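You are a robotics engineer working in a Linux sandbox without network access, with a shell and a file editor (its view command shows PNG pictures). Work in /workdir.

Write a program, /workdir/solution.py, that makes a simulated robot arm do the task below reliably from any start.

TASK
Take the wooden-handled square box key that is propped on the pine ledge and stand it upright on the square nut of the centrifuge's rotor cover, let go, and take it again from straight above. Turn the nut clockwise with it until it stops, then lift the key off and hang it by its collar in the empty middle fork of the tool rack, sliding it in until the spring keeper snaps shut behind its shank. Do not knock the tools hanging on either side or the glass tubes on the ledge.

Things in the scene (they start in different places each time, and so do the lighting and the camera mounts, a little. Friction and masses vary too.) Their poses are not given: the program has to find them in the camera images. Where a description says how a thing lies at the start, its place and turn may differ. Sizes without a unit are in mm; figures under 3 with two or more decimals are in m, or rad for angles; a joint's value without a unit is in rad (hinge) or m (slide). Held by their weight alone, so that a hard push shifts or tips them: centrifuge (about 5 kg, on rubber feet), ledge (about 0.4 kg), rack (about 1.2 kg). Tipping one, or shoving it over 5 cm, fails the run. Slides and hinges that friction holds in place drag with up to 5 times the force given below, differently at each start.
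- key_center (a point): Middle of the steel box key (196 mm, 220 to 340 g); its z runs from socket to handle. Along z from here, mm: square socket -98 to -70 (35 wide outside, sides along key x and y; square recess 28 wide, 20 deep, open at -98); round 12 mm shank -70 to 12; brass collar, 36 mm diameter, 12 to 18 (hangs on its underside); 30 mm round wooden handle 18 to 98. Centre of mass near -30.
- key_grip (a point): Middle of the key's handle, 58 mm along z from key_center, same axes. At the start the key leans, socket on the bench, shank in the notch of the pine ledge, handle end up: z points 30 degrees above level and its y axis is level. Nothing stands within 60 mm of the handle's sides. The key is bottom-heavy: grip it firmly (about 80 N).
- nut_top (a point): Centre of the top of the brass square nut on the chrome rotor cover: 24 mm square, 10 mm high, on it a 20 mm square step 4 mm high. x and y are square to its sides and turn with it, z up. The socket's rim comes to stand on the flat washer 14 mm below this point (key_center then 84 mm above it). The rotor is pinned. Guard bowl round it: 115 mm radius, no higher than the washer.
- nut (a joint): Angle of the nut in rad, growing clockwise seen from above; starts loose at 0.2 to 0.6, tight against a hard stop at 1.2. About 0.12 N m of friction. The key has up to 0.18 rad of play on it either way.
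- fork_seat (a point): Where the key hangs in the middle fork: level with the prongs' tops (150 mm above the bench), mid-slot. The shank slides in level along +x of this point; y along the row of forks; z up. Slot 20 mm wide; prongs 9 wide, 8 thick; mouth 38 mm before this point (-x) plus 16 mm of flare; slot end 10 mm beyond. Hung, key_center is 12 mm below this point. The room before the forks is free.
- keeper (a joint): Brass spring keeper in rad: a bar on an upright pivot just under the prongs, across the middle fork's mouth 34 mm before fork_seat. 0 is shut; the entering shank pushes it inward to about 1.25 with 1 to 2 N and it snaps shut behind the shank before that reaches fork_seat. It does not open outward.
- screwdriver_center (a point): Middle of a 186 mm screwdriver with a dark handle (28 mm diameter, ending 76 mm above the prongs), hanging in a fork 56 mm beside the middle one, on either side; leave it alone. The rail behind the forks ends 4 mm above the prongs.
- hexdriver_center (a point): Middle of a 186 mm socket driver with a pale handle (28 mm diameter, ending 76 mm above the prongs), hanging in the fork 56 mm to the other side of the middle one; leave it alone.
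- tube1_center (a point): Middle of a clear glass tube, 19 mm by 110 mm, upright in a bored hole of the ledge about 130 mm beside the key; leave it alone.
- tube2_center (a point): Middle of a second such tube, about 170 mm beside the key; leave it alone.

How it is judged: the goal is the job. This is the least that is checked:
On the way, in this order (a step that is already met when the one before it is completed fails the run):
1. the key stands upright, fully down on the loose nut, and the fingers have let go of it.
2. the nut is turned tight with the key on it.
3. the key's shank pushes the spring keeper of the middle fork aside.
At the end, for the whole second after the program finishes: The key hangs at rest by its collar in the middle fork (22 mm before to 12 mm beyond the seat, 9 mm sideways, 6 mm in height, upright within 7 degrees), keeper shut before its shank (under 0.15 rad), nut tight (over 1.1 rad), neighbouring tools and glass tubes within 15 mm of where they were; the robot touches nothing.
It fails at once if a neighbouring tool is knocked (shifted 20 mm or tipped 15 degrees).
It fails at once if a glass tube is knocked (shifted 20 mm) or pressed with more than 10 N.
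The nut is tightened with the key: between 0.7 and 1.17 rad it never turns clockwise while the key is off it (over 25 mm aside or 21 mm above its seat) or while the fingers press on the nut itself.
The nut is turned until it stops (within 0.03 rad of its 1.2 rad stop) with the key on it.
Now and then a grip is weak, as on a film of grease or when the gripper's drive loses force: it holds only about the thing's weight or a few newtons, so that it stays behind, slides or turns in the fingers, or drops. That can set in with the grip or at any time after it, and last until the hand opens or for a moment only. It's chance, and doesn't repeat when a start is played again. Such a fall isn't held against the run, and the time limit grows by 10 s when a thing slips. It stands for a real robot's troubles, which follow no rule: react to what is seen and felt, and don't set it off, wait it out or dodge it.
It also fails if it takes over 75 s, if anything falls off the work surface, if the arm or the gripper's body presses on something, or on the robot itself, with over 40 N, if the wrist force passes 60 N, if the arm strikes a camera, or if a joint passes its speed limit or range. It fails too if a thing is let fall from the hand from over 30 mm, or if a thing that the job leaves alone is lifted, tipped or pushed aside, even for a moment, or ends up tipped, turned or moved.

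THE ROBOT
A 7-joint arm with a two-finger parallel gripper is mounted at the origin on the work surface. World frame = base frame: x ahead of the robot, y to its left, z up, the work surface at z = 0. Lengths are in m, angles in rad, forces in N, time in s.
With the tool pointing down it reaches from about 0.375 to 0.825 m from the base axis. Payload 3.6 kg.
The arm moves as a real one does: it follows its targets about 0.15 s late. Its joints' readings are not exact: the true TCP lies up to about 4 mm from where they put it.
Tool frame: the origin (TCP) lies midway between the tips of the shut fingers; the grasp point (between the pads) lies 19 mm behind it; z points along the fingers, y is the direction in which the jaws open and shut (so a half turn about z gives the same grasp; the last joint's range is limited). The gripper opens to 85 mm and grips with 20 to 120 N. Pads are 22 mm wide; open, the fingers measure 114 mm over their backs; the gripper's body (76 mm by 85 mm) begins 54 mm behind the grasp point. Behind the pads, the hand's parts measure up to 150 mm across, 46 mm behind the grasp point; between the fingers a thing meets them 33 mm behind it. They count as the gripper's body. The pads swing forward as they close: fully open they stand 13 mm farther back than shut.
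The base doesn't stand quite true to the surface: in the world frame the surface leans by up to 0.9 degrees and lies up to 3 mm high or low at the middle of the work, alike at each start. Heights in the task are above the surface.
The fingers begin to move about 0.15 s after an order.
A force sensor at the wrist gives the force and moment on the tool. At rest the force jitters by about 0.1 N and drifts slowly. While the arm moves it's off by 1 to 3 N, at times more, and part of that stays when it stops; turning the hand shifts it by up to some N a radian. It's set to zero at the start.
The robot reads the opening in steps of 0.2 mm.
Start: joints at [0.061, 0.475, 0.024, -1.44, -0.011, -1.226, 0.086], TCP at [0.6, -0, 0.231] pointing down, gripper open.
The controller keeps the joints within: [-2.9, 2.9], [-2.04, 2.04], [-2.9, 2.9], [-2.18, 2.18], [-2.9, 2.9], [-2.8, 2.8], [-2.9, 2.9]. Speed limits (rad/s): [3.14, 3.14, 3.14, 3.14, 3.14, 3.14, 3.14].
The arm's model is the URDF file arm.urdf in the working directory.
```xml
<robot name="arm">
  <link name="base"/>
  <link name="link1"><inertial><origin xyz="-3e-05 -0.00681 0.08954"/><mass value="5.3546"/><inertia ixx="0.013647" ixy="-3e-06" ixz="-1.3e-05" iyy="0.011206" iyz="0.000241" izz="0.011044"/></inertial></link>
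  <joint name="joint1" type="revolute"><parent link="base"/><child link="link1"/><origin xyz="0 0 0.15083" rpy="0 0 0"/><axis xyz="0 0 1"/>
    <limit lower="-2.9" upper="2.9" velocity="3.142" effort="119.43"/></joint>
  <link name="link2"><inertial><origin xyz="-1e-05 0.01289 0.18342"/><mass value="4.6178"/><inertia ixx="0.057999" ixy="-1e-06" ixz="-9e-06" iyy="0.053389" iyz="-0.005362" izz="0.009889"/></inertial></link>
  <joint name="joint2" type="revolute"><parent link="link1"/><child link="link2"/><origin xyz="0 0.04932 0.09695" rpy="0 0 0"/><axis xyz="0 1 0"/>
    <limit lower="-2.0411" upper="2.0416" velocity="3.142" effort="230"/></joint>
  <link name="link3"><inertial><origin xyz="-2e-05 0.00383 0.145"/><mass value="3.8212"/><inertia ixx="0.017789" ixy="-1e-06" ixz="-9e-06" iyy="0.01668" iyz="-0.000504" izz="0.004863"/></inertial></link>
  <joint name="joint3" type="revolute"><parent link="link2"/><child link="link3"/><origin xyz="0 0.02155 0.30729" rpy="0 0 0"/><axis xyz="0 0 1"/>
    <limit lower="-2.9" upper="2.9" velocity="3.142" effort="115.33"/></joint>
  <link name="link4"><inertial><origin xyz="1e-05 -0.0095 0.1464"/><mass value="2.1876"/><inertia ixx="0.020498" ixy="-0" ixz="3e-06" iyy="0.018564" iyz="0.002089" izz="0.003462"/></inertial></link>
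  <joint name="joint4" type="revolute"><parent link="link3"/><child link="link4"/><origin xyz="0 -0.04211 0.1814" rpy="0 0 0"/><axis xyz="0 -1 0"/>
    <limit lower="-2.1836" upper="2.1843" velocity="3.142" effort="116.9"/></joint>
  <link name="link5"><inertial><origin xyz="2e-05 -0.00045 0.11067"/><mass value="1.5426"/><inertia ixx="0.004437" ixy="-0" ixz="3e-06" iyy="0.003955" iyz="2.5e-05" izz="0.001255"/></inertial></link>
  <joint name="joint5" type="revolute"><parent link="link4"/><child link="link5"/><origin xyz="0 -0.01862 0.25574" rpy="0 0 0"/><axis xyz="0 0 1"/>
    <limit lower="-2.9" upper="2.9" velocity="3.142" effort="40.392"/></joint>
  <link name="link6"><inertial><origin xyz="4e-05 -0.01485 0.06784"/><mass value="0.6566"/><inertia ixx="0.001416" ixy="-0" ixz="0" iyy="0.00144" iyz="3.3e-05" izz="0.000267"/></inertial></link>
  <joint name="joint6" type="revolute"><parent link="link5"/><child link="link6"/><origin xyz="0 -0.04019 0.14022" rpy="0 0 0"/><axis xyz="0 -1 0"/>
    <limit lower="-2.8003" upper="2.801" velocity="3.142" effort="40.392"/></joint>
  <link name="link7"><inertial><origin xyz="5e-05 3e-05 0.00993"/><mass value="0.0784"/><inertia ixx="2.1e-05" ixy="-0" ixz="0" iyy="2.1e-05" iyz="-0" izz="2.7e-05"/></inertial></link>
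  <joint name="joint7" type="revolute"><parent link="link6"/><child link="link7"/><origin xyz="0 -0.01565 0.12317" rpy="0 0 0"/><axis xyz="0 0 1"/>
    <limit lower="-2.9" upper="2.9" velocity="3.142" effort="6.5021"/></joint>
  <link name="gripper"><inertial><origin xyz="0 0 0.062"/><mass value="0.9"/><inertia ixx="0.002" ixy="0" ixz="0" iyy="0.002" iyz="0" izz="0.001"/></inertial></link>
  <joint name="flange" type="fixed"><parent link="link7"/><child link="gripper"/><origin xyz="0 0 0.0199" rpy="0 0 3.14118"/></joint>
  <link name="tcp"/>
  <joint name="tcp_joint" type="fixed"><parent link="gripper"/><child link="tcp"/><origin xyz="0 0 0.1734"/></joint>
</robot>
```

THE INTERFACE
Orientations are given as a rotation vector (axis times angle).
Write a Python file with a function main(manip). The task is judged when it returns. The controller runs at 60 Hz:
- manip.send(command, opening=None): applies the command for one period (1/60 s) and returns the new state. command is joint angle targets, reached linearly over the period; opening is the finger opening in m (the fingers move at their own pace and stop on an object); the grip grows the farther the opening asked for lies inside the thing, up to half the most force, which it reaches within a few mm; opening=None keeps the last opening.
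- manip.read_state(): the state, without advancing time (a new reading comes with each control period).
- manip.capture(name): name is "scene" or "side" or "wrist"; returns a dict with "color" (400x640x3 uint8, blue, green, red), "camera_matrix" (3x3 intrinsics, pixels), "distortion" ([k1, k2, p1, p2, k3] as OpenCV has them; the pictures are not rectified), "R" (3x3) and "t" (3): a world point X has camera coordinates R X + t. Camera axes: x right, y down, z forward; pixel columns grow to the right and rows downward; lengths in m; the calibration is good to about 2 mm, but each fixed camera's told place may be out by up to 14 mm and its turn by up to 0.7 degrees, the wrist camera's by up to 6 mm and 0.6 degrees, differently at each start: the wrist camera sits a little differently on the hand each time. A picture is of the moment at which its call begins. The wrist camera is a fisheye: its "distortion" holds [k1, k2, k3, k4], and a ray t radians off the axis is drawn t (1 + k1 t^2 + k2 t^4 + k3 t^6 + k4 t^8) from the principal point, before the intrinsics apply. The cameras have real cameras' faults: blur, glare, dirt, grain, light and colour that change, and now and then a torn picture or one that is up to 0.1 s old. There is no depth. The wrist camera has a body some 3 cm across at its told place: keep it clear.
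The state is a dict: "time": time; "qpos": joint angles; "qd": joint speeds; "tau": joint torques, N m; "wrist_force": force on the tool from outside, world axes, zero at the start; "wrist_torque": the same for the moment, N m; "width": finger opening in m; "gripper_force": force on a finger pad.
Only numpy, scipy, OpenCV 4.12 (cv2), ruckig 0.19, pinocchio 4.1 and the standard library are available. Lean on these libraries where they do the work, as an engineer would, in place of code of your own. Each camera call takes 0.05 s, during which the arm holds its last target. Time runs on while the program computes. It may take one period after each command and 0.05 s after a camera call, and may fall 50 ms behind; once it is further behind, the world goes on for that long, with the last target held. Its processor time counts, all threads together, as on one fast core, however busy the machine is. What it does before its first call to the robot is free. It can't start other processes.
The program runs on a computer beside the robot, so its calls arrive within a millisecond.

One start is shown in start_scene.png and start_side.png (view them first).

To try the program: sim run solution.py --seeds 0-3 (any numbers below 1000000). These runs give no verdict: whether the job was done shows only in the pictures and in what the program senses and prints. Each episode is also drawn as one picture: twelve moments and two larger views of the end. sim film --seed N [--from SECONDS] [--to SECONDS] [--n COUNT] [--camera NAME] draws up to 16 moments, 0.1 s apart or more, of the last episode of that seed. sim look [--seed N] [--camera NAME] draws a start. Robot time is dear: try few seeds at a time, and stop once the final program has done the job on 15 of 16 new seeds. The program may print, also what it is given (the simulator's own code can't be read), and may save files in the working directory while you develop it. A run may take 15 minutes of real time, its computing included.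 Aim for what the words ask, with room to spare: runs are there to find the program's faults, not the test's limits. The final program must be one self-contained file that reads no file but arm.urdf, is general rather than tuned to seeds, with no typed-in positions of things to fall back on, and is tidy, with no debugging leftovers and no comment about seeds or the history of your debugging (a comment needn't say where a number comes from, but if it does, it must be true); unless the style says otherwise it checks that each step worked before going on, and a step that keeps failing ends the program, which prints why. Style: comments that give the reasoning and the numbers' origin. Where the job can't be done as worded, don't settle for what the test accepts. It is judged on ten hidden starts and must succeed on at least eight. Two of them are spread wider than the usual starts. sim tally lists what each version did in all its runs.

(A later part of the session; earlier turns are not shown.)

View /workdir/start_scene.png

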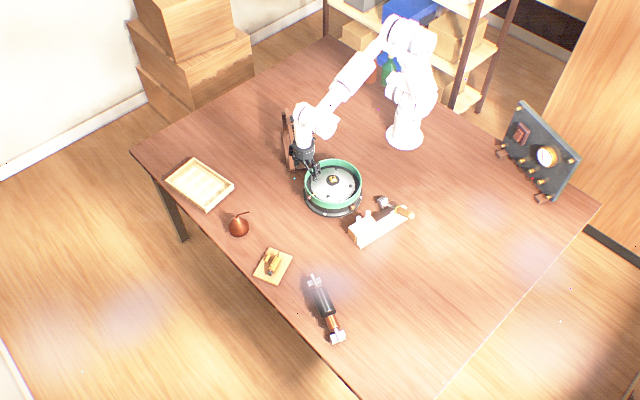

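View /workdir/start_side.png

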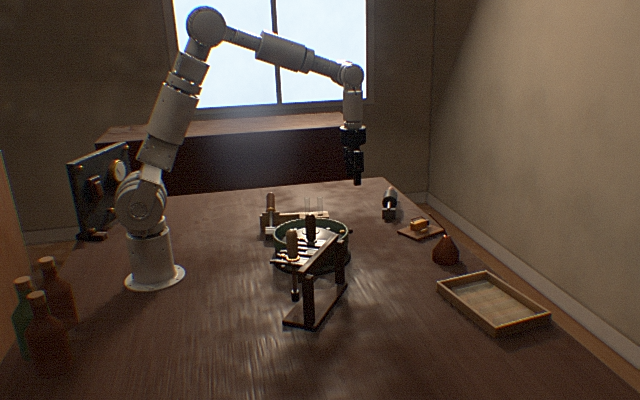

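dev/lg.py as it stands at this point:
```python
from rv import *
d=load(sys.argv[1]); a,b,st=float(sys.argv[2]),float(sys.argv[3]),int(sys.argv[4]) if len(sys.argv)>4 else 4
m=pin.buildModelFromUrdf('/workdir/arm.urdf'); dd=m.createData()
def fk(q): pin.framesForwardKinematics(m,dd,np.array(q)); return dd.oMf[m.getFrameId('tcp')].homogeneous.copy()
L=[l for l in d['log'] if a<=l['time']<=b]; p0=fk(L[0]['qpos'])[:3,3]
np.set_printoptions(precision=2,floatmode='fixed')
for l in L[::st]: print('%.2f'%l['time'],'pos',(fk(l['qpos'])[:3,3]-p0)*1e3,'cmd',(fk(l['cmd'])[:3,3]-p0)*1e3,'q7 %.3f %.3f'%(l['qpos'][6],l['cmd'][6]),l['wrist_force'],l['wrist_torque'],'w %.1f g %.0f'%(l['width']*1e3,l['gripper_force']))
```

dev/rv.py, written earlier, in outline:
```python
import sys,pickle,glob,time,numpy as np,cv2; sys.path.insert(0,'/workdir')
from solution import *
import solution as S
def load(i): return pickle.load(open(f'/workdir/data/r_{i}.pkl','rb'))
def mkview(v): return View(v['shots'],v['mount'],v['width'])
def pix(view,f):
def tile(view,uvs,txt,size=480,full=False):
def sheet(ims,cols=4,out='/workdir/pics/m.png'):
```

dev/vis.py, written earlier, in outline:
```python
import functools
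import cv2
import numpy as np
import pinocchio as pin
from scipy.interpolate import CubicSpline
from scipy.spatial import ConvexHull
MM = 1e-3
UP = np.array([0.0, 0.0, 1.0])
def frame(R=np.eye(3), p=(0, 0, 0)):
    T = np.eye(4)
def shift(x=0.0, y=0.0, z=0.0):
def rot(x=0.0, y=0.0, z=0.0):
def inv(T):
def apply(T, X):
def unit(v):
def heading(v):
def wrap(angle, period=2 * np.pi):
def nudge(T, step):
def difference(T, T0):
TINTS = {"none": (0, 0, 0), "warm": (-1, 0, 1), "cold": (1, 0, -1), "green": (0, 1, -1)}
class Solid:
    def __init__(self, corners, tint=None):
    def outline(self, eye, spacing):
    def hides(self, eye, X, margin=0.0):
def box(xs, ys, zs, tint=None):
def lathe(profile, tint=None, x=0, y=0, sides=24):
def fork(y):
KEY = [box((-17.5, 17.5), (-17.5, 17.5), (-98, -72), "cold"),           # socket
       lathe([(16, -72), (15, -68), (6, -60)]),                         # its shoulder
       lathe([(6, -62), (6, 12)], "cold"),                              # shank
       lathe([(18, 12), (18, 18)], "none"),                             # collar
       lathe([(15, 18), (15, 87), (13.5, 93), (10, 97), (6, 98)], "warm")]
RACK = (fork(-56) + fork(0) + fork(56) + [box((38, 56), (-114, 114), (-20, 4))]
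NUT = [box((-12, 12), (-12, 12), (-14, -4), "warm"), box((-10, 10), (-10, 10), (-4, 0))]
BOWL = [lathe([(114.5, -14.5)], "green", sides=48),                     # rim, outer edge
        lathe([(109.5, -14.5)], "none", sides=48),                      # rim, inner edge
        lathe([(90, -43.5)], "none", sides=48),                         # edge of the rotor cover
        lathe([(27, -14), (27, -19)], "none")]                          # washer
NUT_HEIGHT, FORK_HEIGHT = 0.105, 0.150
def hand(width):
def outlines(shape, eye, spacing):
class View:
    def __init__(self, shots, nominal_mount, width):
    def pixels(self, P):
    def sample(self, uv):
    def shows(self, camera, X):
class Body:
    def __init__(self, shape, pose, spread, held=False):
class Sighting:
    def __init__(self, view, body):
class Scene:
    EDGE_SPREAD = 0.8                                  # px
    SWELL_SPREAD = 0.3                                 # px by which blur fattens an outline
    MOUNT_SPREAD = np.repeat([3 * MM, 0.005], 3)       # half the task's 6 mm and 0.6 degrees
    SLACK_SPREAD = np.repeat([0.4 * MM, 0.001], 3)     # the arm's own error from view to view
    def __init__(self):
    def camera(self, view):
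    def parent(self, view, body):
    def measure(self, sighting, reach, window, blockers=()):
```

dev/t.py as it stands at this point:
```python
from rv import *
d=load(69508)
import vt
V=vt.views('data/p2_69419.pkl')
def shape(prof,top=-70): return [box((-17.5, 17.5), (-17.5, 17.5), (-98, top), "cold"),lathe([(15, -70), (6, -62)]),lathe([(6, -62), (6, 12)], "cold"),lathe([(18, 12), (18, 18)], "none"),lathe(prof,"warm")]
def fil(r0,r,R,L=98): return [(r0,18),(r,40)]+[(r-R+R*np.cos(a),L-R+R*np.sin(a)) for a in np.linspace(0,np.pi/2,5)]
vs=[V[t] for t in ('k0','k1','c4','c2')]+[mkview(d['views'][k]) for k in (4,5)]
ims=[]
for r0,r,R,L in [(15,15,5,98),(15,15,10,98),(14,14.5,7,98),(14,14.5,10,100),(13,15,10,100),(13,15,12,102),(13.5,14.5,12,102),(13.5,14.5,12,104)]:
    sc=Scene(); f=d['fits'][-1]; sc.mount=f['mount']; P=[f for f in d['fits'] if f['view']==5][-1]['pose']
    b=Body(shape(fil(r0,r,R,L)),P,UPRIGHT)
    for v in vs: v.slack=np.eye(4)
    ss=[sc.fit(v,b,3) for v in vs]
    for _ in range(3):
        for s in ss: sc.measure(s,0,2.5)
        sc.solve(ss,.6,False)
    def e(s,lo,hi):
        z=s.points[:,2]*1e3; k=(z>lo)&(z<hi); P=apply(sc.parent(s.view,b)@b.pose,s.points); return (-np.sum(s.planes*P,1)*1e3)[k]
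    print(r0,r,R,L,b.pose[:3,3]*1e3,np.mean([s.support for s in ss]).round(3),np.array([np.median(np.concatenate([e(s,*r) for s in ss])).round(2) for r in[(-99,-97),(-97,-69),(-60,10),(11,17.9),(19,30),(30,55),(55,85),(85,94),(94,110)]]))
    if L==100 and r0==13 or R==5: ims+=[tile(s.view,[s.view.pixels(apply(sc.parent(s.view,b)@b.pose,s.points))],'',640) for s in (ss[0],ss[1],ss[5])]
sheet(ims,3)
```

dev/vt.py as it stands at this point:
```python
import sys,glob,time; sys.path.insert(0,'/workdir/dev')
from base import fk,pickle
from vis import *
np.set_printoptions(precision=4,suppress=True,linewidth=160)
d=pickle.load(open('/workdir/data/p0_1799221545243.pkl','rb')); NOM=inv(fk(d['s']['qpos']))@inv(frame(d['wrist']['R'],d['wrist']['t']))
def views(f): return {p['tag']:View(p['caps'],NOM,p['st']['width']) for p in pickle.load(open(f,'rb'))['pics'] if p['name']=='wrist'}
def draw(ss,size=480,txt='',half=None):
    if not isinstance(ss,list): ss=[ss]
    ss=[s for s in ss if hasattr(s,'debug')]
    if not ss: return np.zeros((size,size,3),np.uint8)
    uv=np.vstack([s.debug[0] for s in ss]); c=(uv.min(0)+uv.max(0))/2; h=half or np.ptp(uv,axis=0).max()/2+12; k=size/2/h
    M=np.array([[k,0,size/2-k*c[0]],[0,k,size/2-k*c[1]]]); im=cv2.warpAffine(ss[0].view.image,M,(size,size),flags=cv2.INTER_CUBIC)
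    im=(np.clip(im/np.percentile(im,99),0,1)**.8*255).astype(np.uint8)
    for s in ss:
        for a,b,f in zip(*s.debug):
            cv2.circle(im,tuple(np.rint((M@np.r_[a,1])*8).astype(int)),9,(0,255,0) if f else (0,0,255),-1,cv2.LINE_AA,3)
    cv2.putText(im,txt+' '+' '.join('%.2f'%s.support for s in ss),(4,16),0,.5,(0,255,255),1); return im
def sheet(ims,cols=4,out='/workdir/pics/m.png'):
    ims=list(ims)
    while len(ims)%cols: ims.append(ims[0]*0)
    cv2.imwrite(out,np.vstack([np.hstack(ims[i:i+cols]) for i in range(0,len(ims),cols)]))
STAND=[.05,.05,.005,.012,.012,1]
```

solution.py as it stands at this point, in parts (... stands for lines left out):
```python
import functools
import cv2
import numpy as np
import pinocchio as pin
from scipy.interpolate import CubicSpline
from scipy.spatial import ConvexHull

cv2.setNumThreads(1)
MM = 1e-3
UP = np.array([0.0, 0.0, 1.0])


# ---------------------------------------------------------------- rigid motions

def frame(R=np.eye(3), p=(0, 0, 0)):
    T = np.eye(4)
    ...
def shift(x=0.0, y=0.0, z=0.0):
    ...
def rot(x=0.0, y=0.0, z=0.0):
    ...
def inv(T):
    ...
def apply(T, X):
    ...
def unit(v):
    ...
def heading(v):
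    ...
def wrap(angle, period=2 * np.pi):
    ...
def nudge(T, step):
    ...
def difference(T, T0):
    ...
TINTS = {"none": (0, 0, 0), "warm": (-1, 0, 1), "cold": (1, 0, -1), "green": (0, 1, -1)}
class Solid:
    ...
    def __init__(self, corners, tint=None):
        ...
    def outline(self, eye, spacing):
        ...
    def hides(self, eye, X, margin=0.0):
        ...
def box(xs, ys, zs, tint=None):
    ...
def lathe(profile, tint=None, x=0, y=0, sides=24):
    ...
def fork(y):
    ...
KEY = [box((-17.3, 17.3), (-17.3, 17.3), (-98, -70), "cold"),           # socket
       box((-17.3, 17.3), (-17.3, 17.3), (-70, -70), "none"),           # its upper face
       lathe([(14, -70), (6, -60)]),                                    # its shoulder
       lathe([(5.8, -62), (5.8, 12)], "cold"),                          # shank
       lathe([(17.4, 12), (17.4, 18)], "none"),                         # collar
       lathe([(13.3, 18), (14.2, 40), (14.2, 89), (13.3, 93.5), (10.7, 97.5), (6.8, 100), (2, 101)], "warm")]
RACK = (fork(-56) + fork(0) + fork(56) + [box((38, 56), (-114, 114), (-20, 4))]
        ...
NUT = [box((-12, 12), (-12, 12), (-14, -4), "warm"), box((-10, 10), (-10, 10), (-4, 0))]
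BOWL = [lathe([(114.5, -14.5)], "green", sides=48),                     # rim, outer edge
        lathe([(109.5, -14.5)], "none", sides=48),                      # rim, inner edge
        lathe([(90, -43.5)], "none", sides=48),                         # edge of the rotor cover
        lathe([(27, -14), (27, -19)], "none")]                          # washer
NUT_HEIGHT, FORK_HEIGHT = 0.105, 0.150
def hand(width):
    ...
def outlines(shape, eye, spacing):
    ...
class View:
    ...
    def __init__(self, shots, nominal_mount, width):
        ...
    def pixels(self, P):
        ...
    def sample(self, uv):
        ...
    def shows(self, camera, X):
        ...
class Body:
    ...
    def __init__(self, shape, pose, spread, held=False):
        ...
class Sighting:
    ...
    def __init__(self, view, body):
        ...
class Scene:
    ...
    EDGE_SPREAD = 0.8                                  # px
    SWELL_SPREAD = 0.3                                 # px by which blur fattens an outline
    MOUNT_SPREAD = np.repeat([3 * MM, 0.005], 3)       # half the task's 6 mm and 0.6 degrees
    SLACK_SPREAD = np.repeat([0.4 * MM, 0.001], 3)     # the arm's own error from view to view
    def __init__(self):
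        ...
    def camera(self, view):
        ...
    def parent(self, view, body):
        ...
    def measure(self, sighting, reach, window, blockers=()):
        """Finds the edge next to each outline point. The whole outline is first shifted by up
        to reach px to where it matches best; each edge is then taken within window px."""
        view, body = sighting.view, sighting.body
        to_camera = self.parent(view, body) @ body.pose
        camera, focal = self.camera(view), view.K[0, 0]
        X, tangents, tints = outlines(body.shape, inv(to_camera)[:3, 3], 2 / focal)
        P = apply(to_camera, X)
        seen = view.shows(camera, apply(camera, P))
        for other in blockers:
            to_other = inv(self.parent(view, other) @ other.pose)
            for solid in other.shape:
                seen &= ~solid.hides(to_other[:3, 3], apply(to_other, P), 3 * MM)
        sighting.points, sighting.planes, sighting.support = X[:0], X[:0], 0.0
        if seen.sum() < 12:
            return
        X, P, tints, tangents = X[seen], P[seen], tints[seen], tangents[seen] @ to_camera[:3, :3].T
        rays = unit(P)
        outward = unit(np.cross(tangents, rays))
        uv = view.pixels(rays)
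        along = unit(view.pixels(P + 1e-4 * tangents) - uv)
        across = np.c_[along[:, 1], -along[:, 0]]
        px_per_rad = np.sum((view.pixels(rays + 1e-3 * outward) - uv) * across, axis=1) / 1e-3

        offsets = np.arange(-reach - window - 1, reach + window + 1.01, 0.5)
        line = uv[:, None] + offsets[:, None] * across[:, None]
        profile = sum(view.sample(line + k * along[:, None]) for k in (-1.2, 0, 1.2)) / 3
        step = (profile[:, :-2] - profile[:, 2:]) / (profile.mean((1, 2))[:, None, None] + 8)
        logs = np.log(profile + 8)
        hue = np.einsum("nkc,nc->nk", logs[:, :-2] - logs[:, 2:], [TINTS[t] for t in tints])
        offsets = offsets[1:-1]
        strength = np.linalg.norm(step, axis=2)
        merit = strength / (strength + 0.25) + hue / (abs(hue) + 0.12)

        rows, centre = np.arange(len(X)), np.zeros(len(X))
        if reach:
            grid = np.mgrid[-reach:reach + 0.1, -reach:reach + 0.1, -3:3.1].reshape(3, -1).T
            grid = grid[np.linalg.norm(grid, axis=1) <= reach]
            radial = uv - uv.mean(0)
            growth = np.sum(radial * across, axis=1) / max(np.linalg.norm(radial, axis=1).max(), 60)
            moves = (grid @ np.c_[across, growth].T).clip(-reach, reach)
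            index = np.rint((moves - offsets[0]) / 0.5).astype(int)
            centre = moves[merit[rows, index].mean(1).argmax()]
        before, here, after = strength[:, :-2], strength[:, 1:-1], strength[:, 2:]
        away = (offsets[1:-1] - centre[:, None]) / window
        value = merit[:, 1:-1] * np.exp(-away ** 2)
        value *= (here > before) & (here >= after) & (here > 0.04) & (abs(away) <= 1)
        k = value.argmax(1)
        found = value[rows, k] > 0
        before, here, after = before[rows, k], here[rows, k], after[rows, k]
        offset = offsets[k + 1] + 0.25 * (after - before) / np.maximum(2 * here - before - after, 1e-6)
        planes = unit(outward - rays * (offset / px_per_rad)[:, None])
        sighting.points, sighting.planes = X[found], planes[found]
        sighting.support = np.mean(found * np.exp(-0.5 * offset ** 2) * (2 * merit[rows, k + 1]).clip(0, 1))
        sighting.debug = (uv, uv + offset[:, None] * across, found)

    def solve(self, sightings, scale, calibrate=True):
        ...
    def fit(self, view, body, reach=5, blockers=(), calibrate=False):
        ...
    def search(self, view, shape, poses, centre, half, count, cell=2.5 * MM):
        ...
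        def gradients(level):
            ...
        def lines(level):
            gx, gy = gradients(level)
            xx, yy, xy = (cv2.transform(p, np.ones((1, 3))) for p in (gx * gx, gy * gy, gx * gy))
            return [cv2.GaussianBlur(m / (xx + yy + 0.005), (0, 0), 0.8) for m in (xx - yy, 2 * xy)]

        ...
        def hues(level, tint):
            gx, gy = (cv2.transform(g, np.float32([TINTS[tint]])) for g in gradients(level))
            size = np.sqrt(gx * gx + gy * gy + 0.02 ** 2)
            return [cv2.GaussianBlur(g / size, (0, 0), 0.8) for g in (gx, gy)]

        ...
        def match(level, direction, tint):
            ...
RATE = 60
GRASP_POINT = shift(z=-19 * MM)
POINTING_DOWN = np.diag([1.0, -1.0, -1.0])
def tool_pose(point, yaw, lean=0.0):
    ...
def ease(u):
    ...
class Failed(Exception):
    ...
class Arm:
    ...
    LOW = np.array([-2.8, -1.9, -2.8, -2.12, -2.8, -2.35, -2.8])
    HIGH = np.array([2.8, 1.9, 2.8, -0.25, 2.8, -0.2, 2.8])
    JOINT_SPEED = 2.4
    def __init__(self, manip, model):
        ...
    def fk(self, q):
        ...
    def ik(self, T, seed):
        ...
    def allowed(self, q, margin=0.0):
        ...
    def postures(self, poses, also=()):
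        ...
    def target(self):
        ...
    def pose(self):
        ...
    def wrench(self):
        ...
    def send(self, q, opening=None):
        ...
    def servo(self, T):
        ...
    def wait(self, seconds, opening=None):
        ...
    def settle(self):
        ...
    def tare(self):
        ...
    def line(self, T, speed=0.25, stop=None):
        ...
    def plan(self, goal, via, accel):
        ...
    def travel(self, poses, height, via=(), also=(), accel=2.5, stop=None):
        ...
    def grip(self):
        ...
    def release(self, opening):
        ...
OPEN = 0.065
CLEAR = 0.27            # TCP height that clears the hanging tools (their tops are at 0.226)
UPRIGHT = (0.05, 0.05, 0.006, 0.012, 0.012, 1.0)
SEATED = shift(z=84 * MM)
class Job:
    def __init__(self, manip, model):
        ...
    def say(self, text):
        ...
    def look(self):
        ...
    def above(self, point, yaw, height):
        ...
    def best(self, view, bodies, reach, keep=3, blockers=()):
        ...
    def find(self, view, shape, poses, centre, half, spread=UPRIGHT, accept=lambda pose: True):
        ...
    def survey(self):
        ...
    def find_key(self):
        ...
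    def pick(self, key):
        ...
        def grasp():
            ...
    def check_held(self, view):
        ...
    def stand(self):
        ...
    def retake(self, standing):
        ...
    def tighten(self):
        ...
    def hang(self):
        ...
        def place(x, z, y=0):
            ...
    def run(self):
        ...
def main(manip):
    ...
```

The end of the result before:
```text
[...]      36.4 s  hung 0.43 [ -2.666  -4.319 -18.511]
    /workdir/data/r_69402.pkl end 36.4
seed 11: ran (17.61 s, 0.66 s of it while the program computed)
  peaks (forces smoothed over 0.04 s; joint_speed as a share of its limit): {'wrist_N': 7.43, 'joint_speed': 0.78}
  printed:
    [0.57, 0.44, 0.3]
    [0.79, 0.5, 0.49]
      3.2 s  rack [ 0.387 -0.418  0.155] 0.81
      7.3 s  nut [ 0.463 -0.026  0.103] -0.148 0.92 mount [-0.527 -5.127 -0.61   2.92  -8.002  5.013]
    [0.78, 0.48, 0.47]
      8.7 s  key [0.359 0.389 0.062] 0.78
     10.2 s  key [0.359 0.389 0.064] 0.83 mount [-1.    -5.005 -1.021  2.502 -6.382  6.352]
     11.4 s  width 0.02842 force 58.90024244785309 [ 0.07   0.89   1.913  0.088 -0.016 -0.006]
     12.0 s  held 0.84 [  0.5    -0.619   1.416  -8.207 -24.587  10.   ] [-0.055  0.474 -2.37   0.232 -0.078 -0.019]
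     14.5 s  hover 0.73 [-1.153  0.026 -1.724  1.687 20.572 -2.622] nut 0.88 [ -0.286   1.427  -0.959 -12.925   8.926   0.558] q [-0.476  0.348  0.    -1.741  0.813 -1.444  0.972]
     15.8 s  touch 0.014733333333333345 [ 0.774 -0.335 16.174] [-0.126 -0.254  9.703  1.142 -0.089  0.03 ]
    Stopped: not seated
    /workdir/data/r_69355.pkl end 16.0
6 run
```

```bash
cd /workdir; python3 dev/rv.py 69255,69522,69517,69402,69355 "[4,5,6,7]"; cp pics/m.png pics/m2.png;  python3 dev/rv.py 69255,69522,69517,69355 "[2,3,8,9]"; python3 dev/lg.py 69522 20.5 25.5 20
```

View /workdir/pics/m2.png

View /workdir/pics/m.png

```text
20.51 pos [0.00 0.00 0.00] cmd [-0.14  1.66 -0.32] q7 0.179 0.179 [-0.14  0.07 -0.02] [ 0.00  0.00 -0.01] w 44.3 g 0
20.84 pos [ 0.04  0.66 -0.11] cmd [-0.14  1.68 -0.29] q7 0.195 0.259 [-0.29  0.26  2.12] [0.02 0.01 0.01] w 28.7 g 59
21.18 pos [-0.20  1.55 -0.40] cmd [-0.16  1.69 -0.47] q7 0.373 0.459 [-0.65 -0.00  0.28] [-0.00  0.01 -0.00] w 29.9 g 7
21.51 pos [-0.34  1.55 -0.68] cmd [-0.18  1.71 -0.72] q7 0.573 0.660 [ 0.47 -0.27  0.34] [-0.00  0.01  0.01] w 29.9 g 7
21.84 pos [-0.35  1.54 -0.87] cmd [-0.19  1.71 -0.96] q7 0.773 0.860 [ 0.42 -1.45 -0.13] [0.00 0.01 0.01] w 29.9 g 7
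22.18 pos [-0.36  1.54 -1.01] cmd [-0.20  1.73 -1.13] q7 0.973 1.060 [-0.60 -1.01  1.15] [ 0.01 -0.00  0.01] w 29.9 g 7
22.51 pos [-0.35  1.53 -1.33] cmd [-0.22  1.74 -1.34] q7 1.173 1.260 [-0.82 -0.77  0.07] [0.00 0.02 0.01] w 29.9 g 7
22.84 pos [-0.50  1.51 -1.60] cmd [-0.23  1.75 -1.56] q7 1.373 1.460 [-1.56 -0.56  0.00] [ 0.01 -0.01  0.02] w 29.9 g 7
23.18 pos [-0.54  1.50 -1.78] cmd [-0.24  1.76 -1.85] q7 1.573 1.660 [-1.37 -0.73  0.19] [0.01 0.01 0.02] w 29.9 g 7
23.51 pos [-0.62  1.46 -1.96] cmd [-0.27  1.78 -2.10] q7 1.773 1.860 [-1.94 -1.05  1.06] [0.01 0.02 0.02] w 29.9 g 7
23.84 pos [-0.62  1.49 -2.21] cmd [-0.27  1.78 -2.11] q7 1.877 1.880 [-1.98 -0.84  1.12] [0.01 0.02 0.02] w 29.9 g 7
24.18 pos [-0.50  1.73 -2.25] cmd [-0.56  1.61 -2.24] q7 1.835 1.735 [-1.53 -0.06  0.56] [0.04 0.07 0.00] w 29.9 g 7
24.51 pos [-0.51  1.74 -2.27] cmd [-0.58  1.61 -1.75] q7 1.733 1.729 [-2.11 -0.73  0.46] [0.05 0.10 0.01] w 29.9 g 7
24.84 pos [-1.27  1.47  5.44] cmd [-0.58  1.61 22.81] q7 1.729 1.729 [-2.33  0.36 -1.13] [0.01 0.02 0.02] w 29.9 g 6
25.18 pos [-0.99  1.37 34.60] cmd [-0.58  1.61 37.75] q7 1.729 1.729 [-1.67 -0.29 -0.52] [0.02 0.02 0.01] w 28.9 g 7
```

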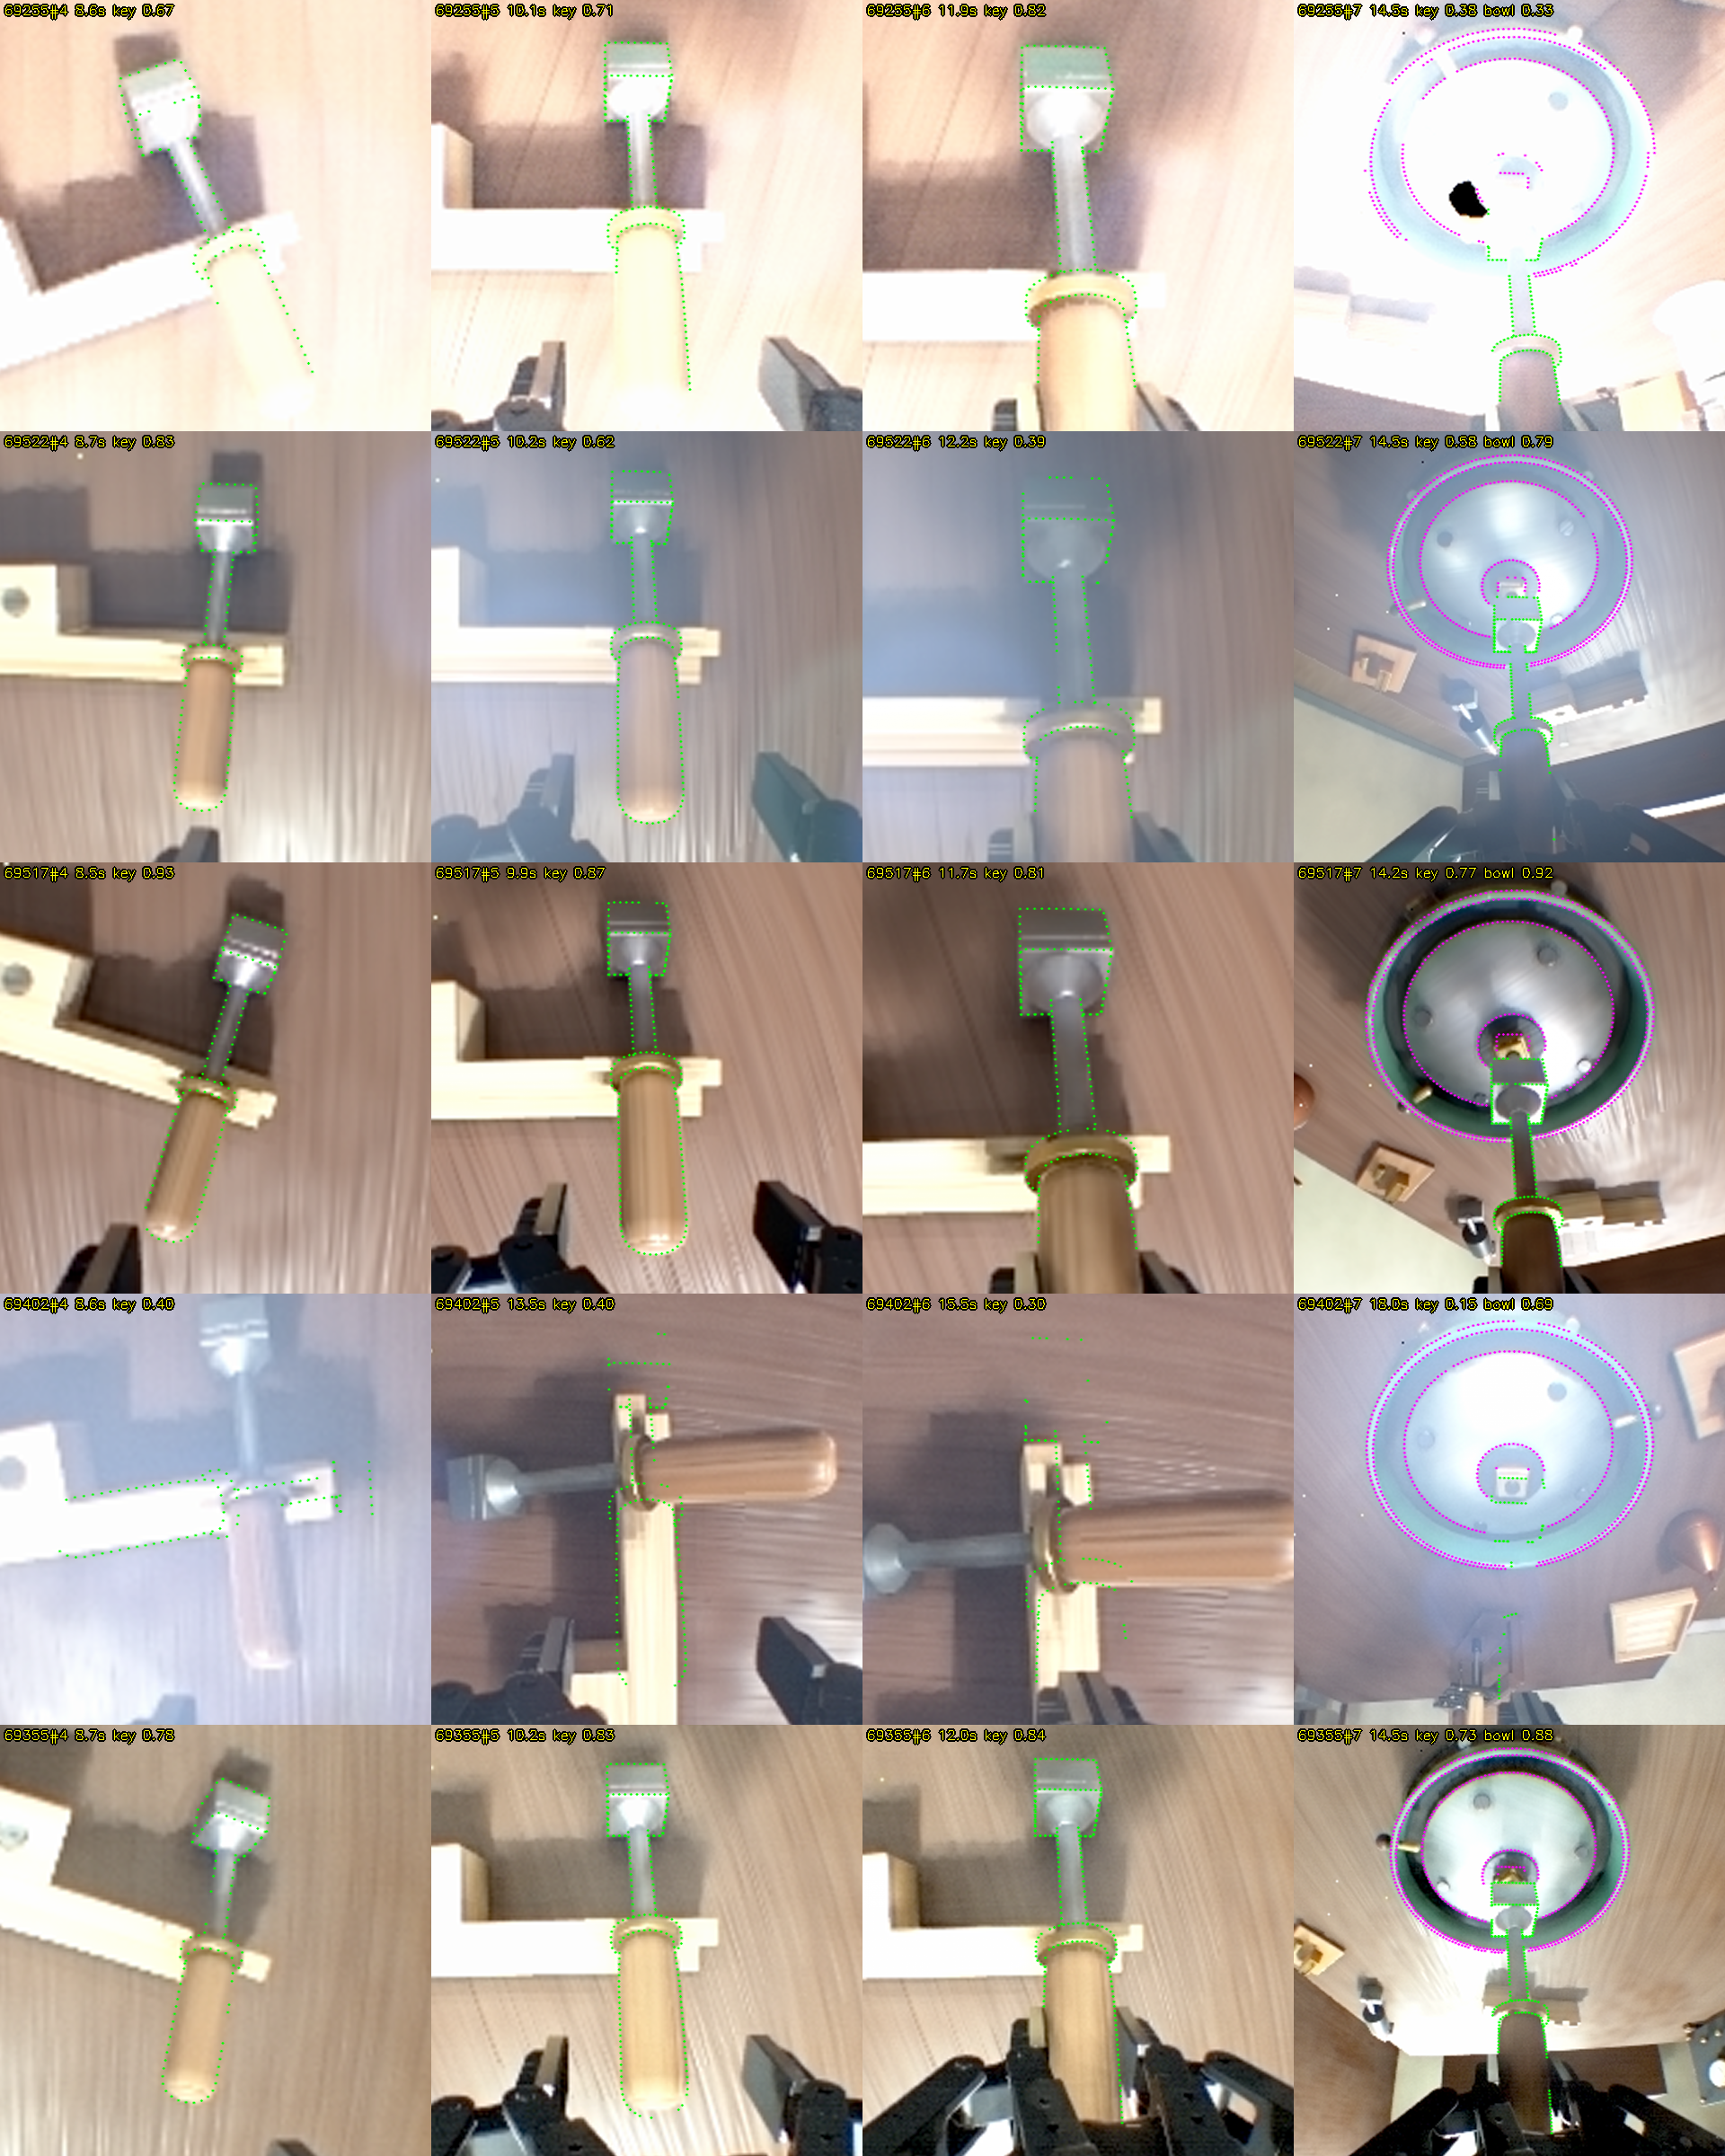

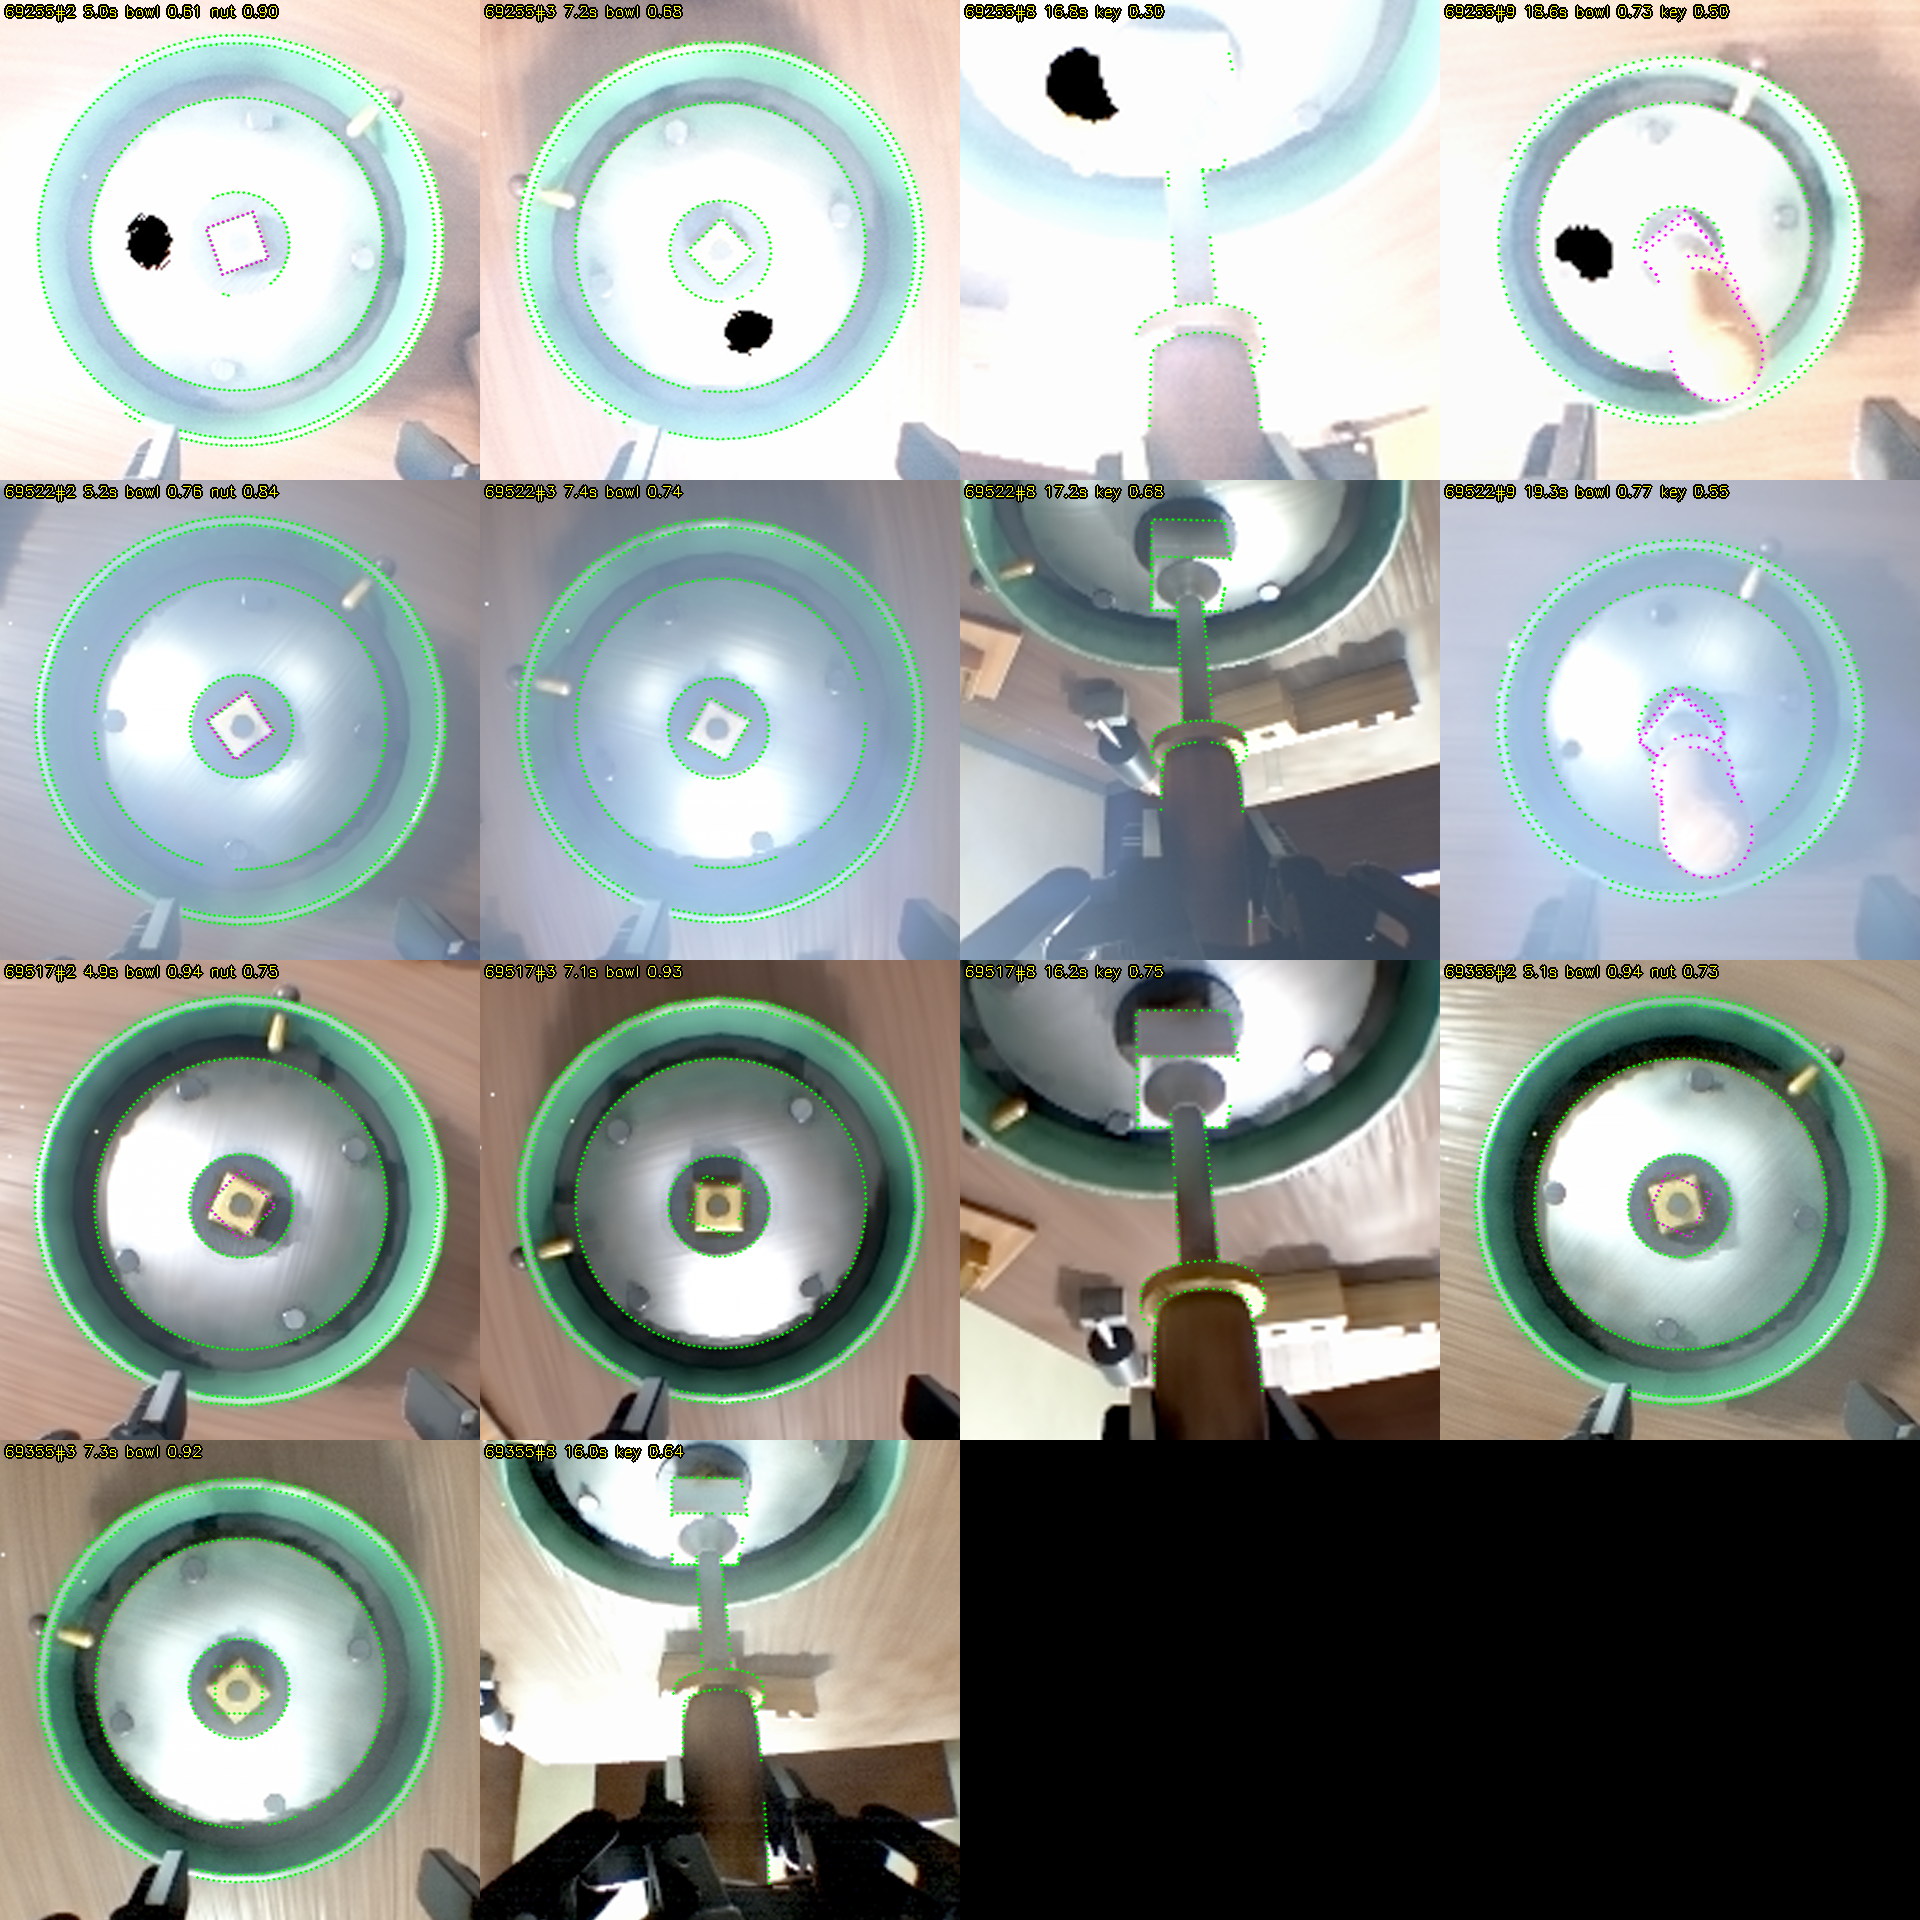

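```bash
cd /workdir; python3 - <<'E'
s=open('solution.py').read()
a=s.index("        profile = sum(view.sample"); b=s.index("        rows, centre = ")
s=s[:a]+'''        strips = np.array([view.sample(line + k * along[:, None]) for k in (-1.2, 0, 1.2)])
        profile, offsets = strips.mean(0), offsets[1:-1]
        light = profile.mean((1, 2))[:, None] + 8
        strength = np.linalg.norm(profile[:, :-2] - profile[:, 2:], axis=2) / light
        askew = np.linalg.norm(strips[0] - strips[2], axis=2)[:, 1:-1] / light / 2.4
        logs = np.log(profile + 8)
        hue = np.einsum("nkc,nc->nk", logs[:, :-2] - logs[:, 2:], [TINTS[t] for t in tints])
        # An edge counts if it runs the outline's way and stands out from what is around it,
        # so that a hazy picture is judged like a crisp one.
        level = 1.5 * np.mean(strength) + 0.01
        parallel = strength ** 2 / (strength ** 2 + 3 * askew ** 2 + 1e-9)
        merit = parallel * (strength / (strength + level) + 0.7 * hue / (abs(hue) + 0.6 * level))

'''+s[b:]
s=s.replace("(here > 0.04)","(here > 0.25 * level)")
s=s.replace('''        sighting.debug = (uv, uv + offset[:, None] * across, found)
''','')
s=s.replace("np.exp(-0.5 * offset ** 2) * (2 * merit[rows, k + 1]).clip(0, 1))","np.exp(-0.5 * offset ** 2) * (1.5 * merit[rows, k + 1]).clip(0, 1))")
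s=s.replace('''            return [cv2.GaussianBlur(m / (xx + yy + 0.005), (0, 0), 0.8) for m in (xx - yy, 2 * xy)]''','''            size = xx + yy + (PA * cv2.blur(np.sqrt(xx + yy), (21, 21)) + PB) ** 2
            return [cv2.GaussianBlur(m / size, (0, 0), 0.8) for m in (xx - yy, 2 * xy)]''')
s=s.replace('''            size = np.sqrt(gx * gx + gy * gy + 0.02 ** 2)''','''            size = cv2.magnitude(gx, gy)
            size = (size + PC * cv2.blur(size, (21, 21)) + PD) / PE''')
s=s.replace("UP = np.array","PA,PB,PC,PD,PE=1,.01,1,.002,1\nUP = np.array",1)
open('solution.py','w').write(s)
E
cat > dev/t.py <<'E'
from rv import *
import vt, itertools
from multiprocessing import Pool
P=[frame(rot(z=a)@rot(y=np.pi/3),(0,0,.0642)) for a in np.arange(0,6.28,.1)]
PR=[frame(rot(z=a),(0,0,.15)) for a in np.arange(-1.7,.6,.06)]
def V(p): return View(p['caps'],vt.NOM,p['st']['width'])
K={'69424':(.46,.273),'69446':(.452,.385),'69530':(.42,.281),'69542':(.49,.398),'69556':(.358,.39),'69588':(.478,.23),'69589':(.439,.307),'69602':(.478,.42),'69611':(.504,.40),'69646':(.523,.398),'69699':(.538,.255),'69700':(.397,.312)}
cases=[];racks=[]
for k,xy in K.items():
    ps={p['tag']:p for p in pickle.load(open(f'data/s_{k}.pkl','rb'))['pics'] if p['name']=='wrist'}
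    cases.append((V(ps['key']),xy)); racks.append(V(ps['rack']))
for i,xy in [(69255,(.412,.358)),(69522,(.523,.398)),(69402,(.504,.40)),(69439,(.49,.398))]:
    d=load(i); cases.append((mkview(d['views'][4]),xy)); racks.append(mkview(d['views'][0]))
def ev(p):
    S.PA,S.PB,S.PC,S.PD,S.PE=p; out=[];sup=[];r=[]
    for v,xy in cases:
        sc=Scene(); c=sc.search(v,KEY,P,(.48,.33),.18,8)
        ok=[np.linalg.norm(T[:2,3]-xy)<.02 and T[1,2]>.2 for T,s in c]
        t=max([s for (T,s),o in zip(c,ok) if o],default=0); f=max(s for (T,s),o in zip(c,ok) if not o); out.append(t/f)
    for v in racks:
        c=Scene().search(v,RACK,PR,(.5,-.33),.2,2); r.append(c[0][1]/c[1][1])
    return p,np.array(out),np.array(r)
np.set_printoptions(precision=2)
with Pool(4) as pool:
    for p,o,r in pool.map(ev,[(0,.07,0,.02,1),(1,.01,1,.002,1),(1,.01,1,.002,2),(.6,.005,1,.002,1.5),(.6,.005,.5,.002,1.5),(.3,.01,.5,.004,1.5),(1.5,.005,2,.002,2),(.6,.005,2,.002,2.5)]): print(p,o,o.mean().round(2),'\n      rack',r.min().round(2),r.mean().round(2))
E
export OMP_NUM_THREADS=1; sed -i 's/^from vis import \*/sys.path.insert(0,"\/workdir")\nfrom solution import */' dev/vt.py; python3 dev/t.py
```

```text
(0, 0.07, 0, 0.02, 1) [1.59 1.49 1.92 1.33 1.61 1.59 1.4  1.47 1.14 1.51 1.46 1.56 1.08 1.36 0.   1.37] 1.37 
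      rack 1.26 1.52
(1, 0.01, 1, 0.002, 1) [1.71 1.44 1.87 1.48 1.42 1.63 1.4  1.39 1.17 1.35 1.58 1.47 1.05 1.4  0.96 1.6 ] 1.43 
      rack 1.03 1.44
(1, 0.01, 1, 0.002, 2) [1.8  1.46 1.76 1.37 1.32 1.51 1.47 1.47 0.   1.28 1.55 1.39 1.07 1.36 0.   1.54] 1.27 
      rack 1.07 1.51
(0.6, 0.005, 1, 0.002, 1.5) [1.8  1.47 1.86 1.57 1.46 1.59 1.44 1.41 1.11 1.35 1.52 1.55 1.12 1.46 1.02 1.59] 1.46 
      rack 1.01 1.45
(0.6, 0.005, 0.5, 0.002, 1.5) [1.72 1.46 1.83 1.41 1.43 1.51 1.45 1.43 1.06 1.33 1.54 1.52 1.12 1.4  1.04 1.54] 1.43 
      rack 1.07 1.49
(0.3, 0.01, 0.5, 0.004, 1.5) [1.61 1.47 1.85 1.48 1.47 1.55 1.44 1.42 1.13 1.36 1.5  1.56 1.14 1.41 1.08 1.53] 1.44 
      rack 1.16 1.5
(1.5, 0.005, 2, 0.002, 2) [1.68 1.45 1.71 1.39 1.26 1.52 1.43 1.46 0.   1.24 1.53 1.3  0.99 1.39 0.   1.6 ] 1.25 
      rack 1.05 1.49
(0.6, 0.005, 2, 0.002, 2.5) [1.83 1.48 1.8  1.56 1.39 1.57 1.45 1.44 1.04 1.31 1.55 1.48 1.07 1.42 0.96 1.56] 1.43 
      rack 1.02 1.47
```

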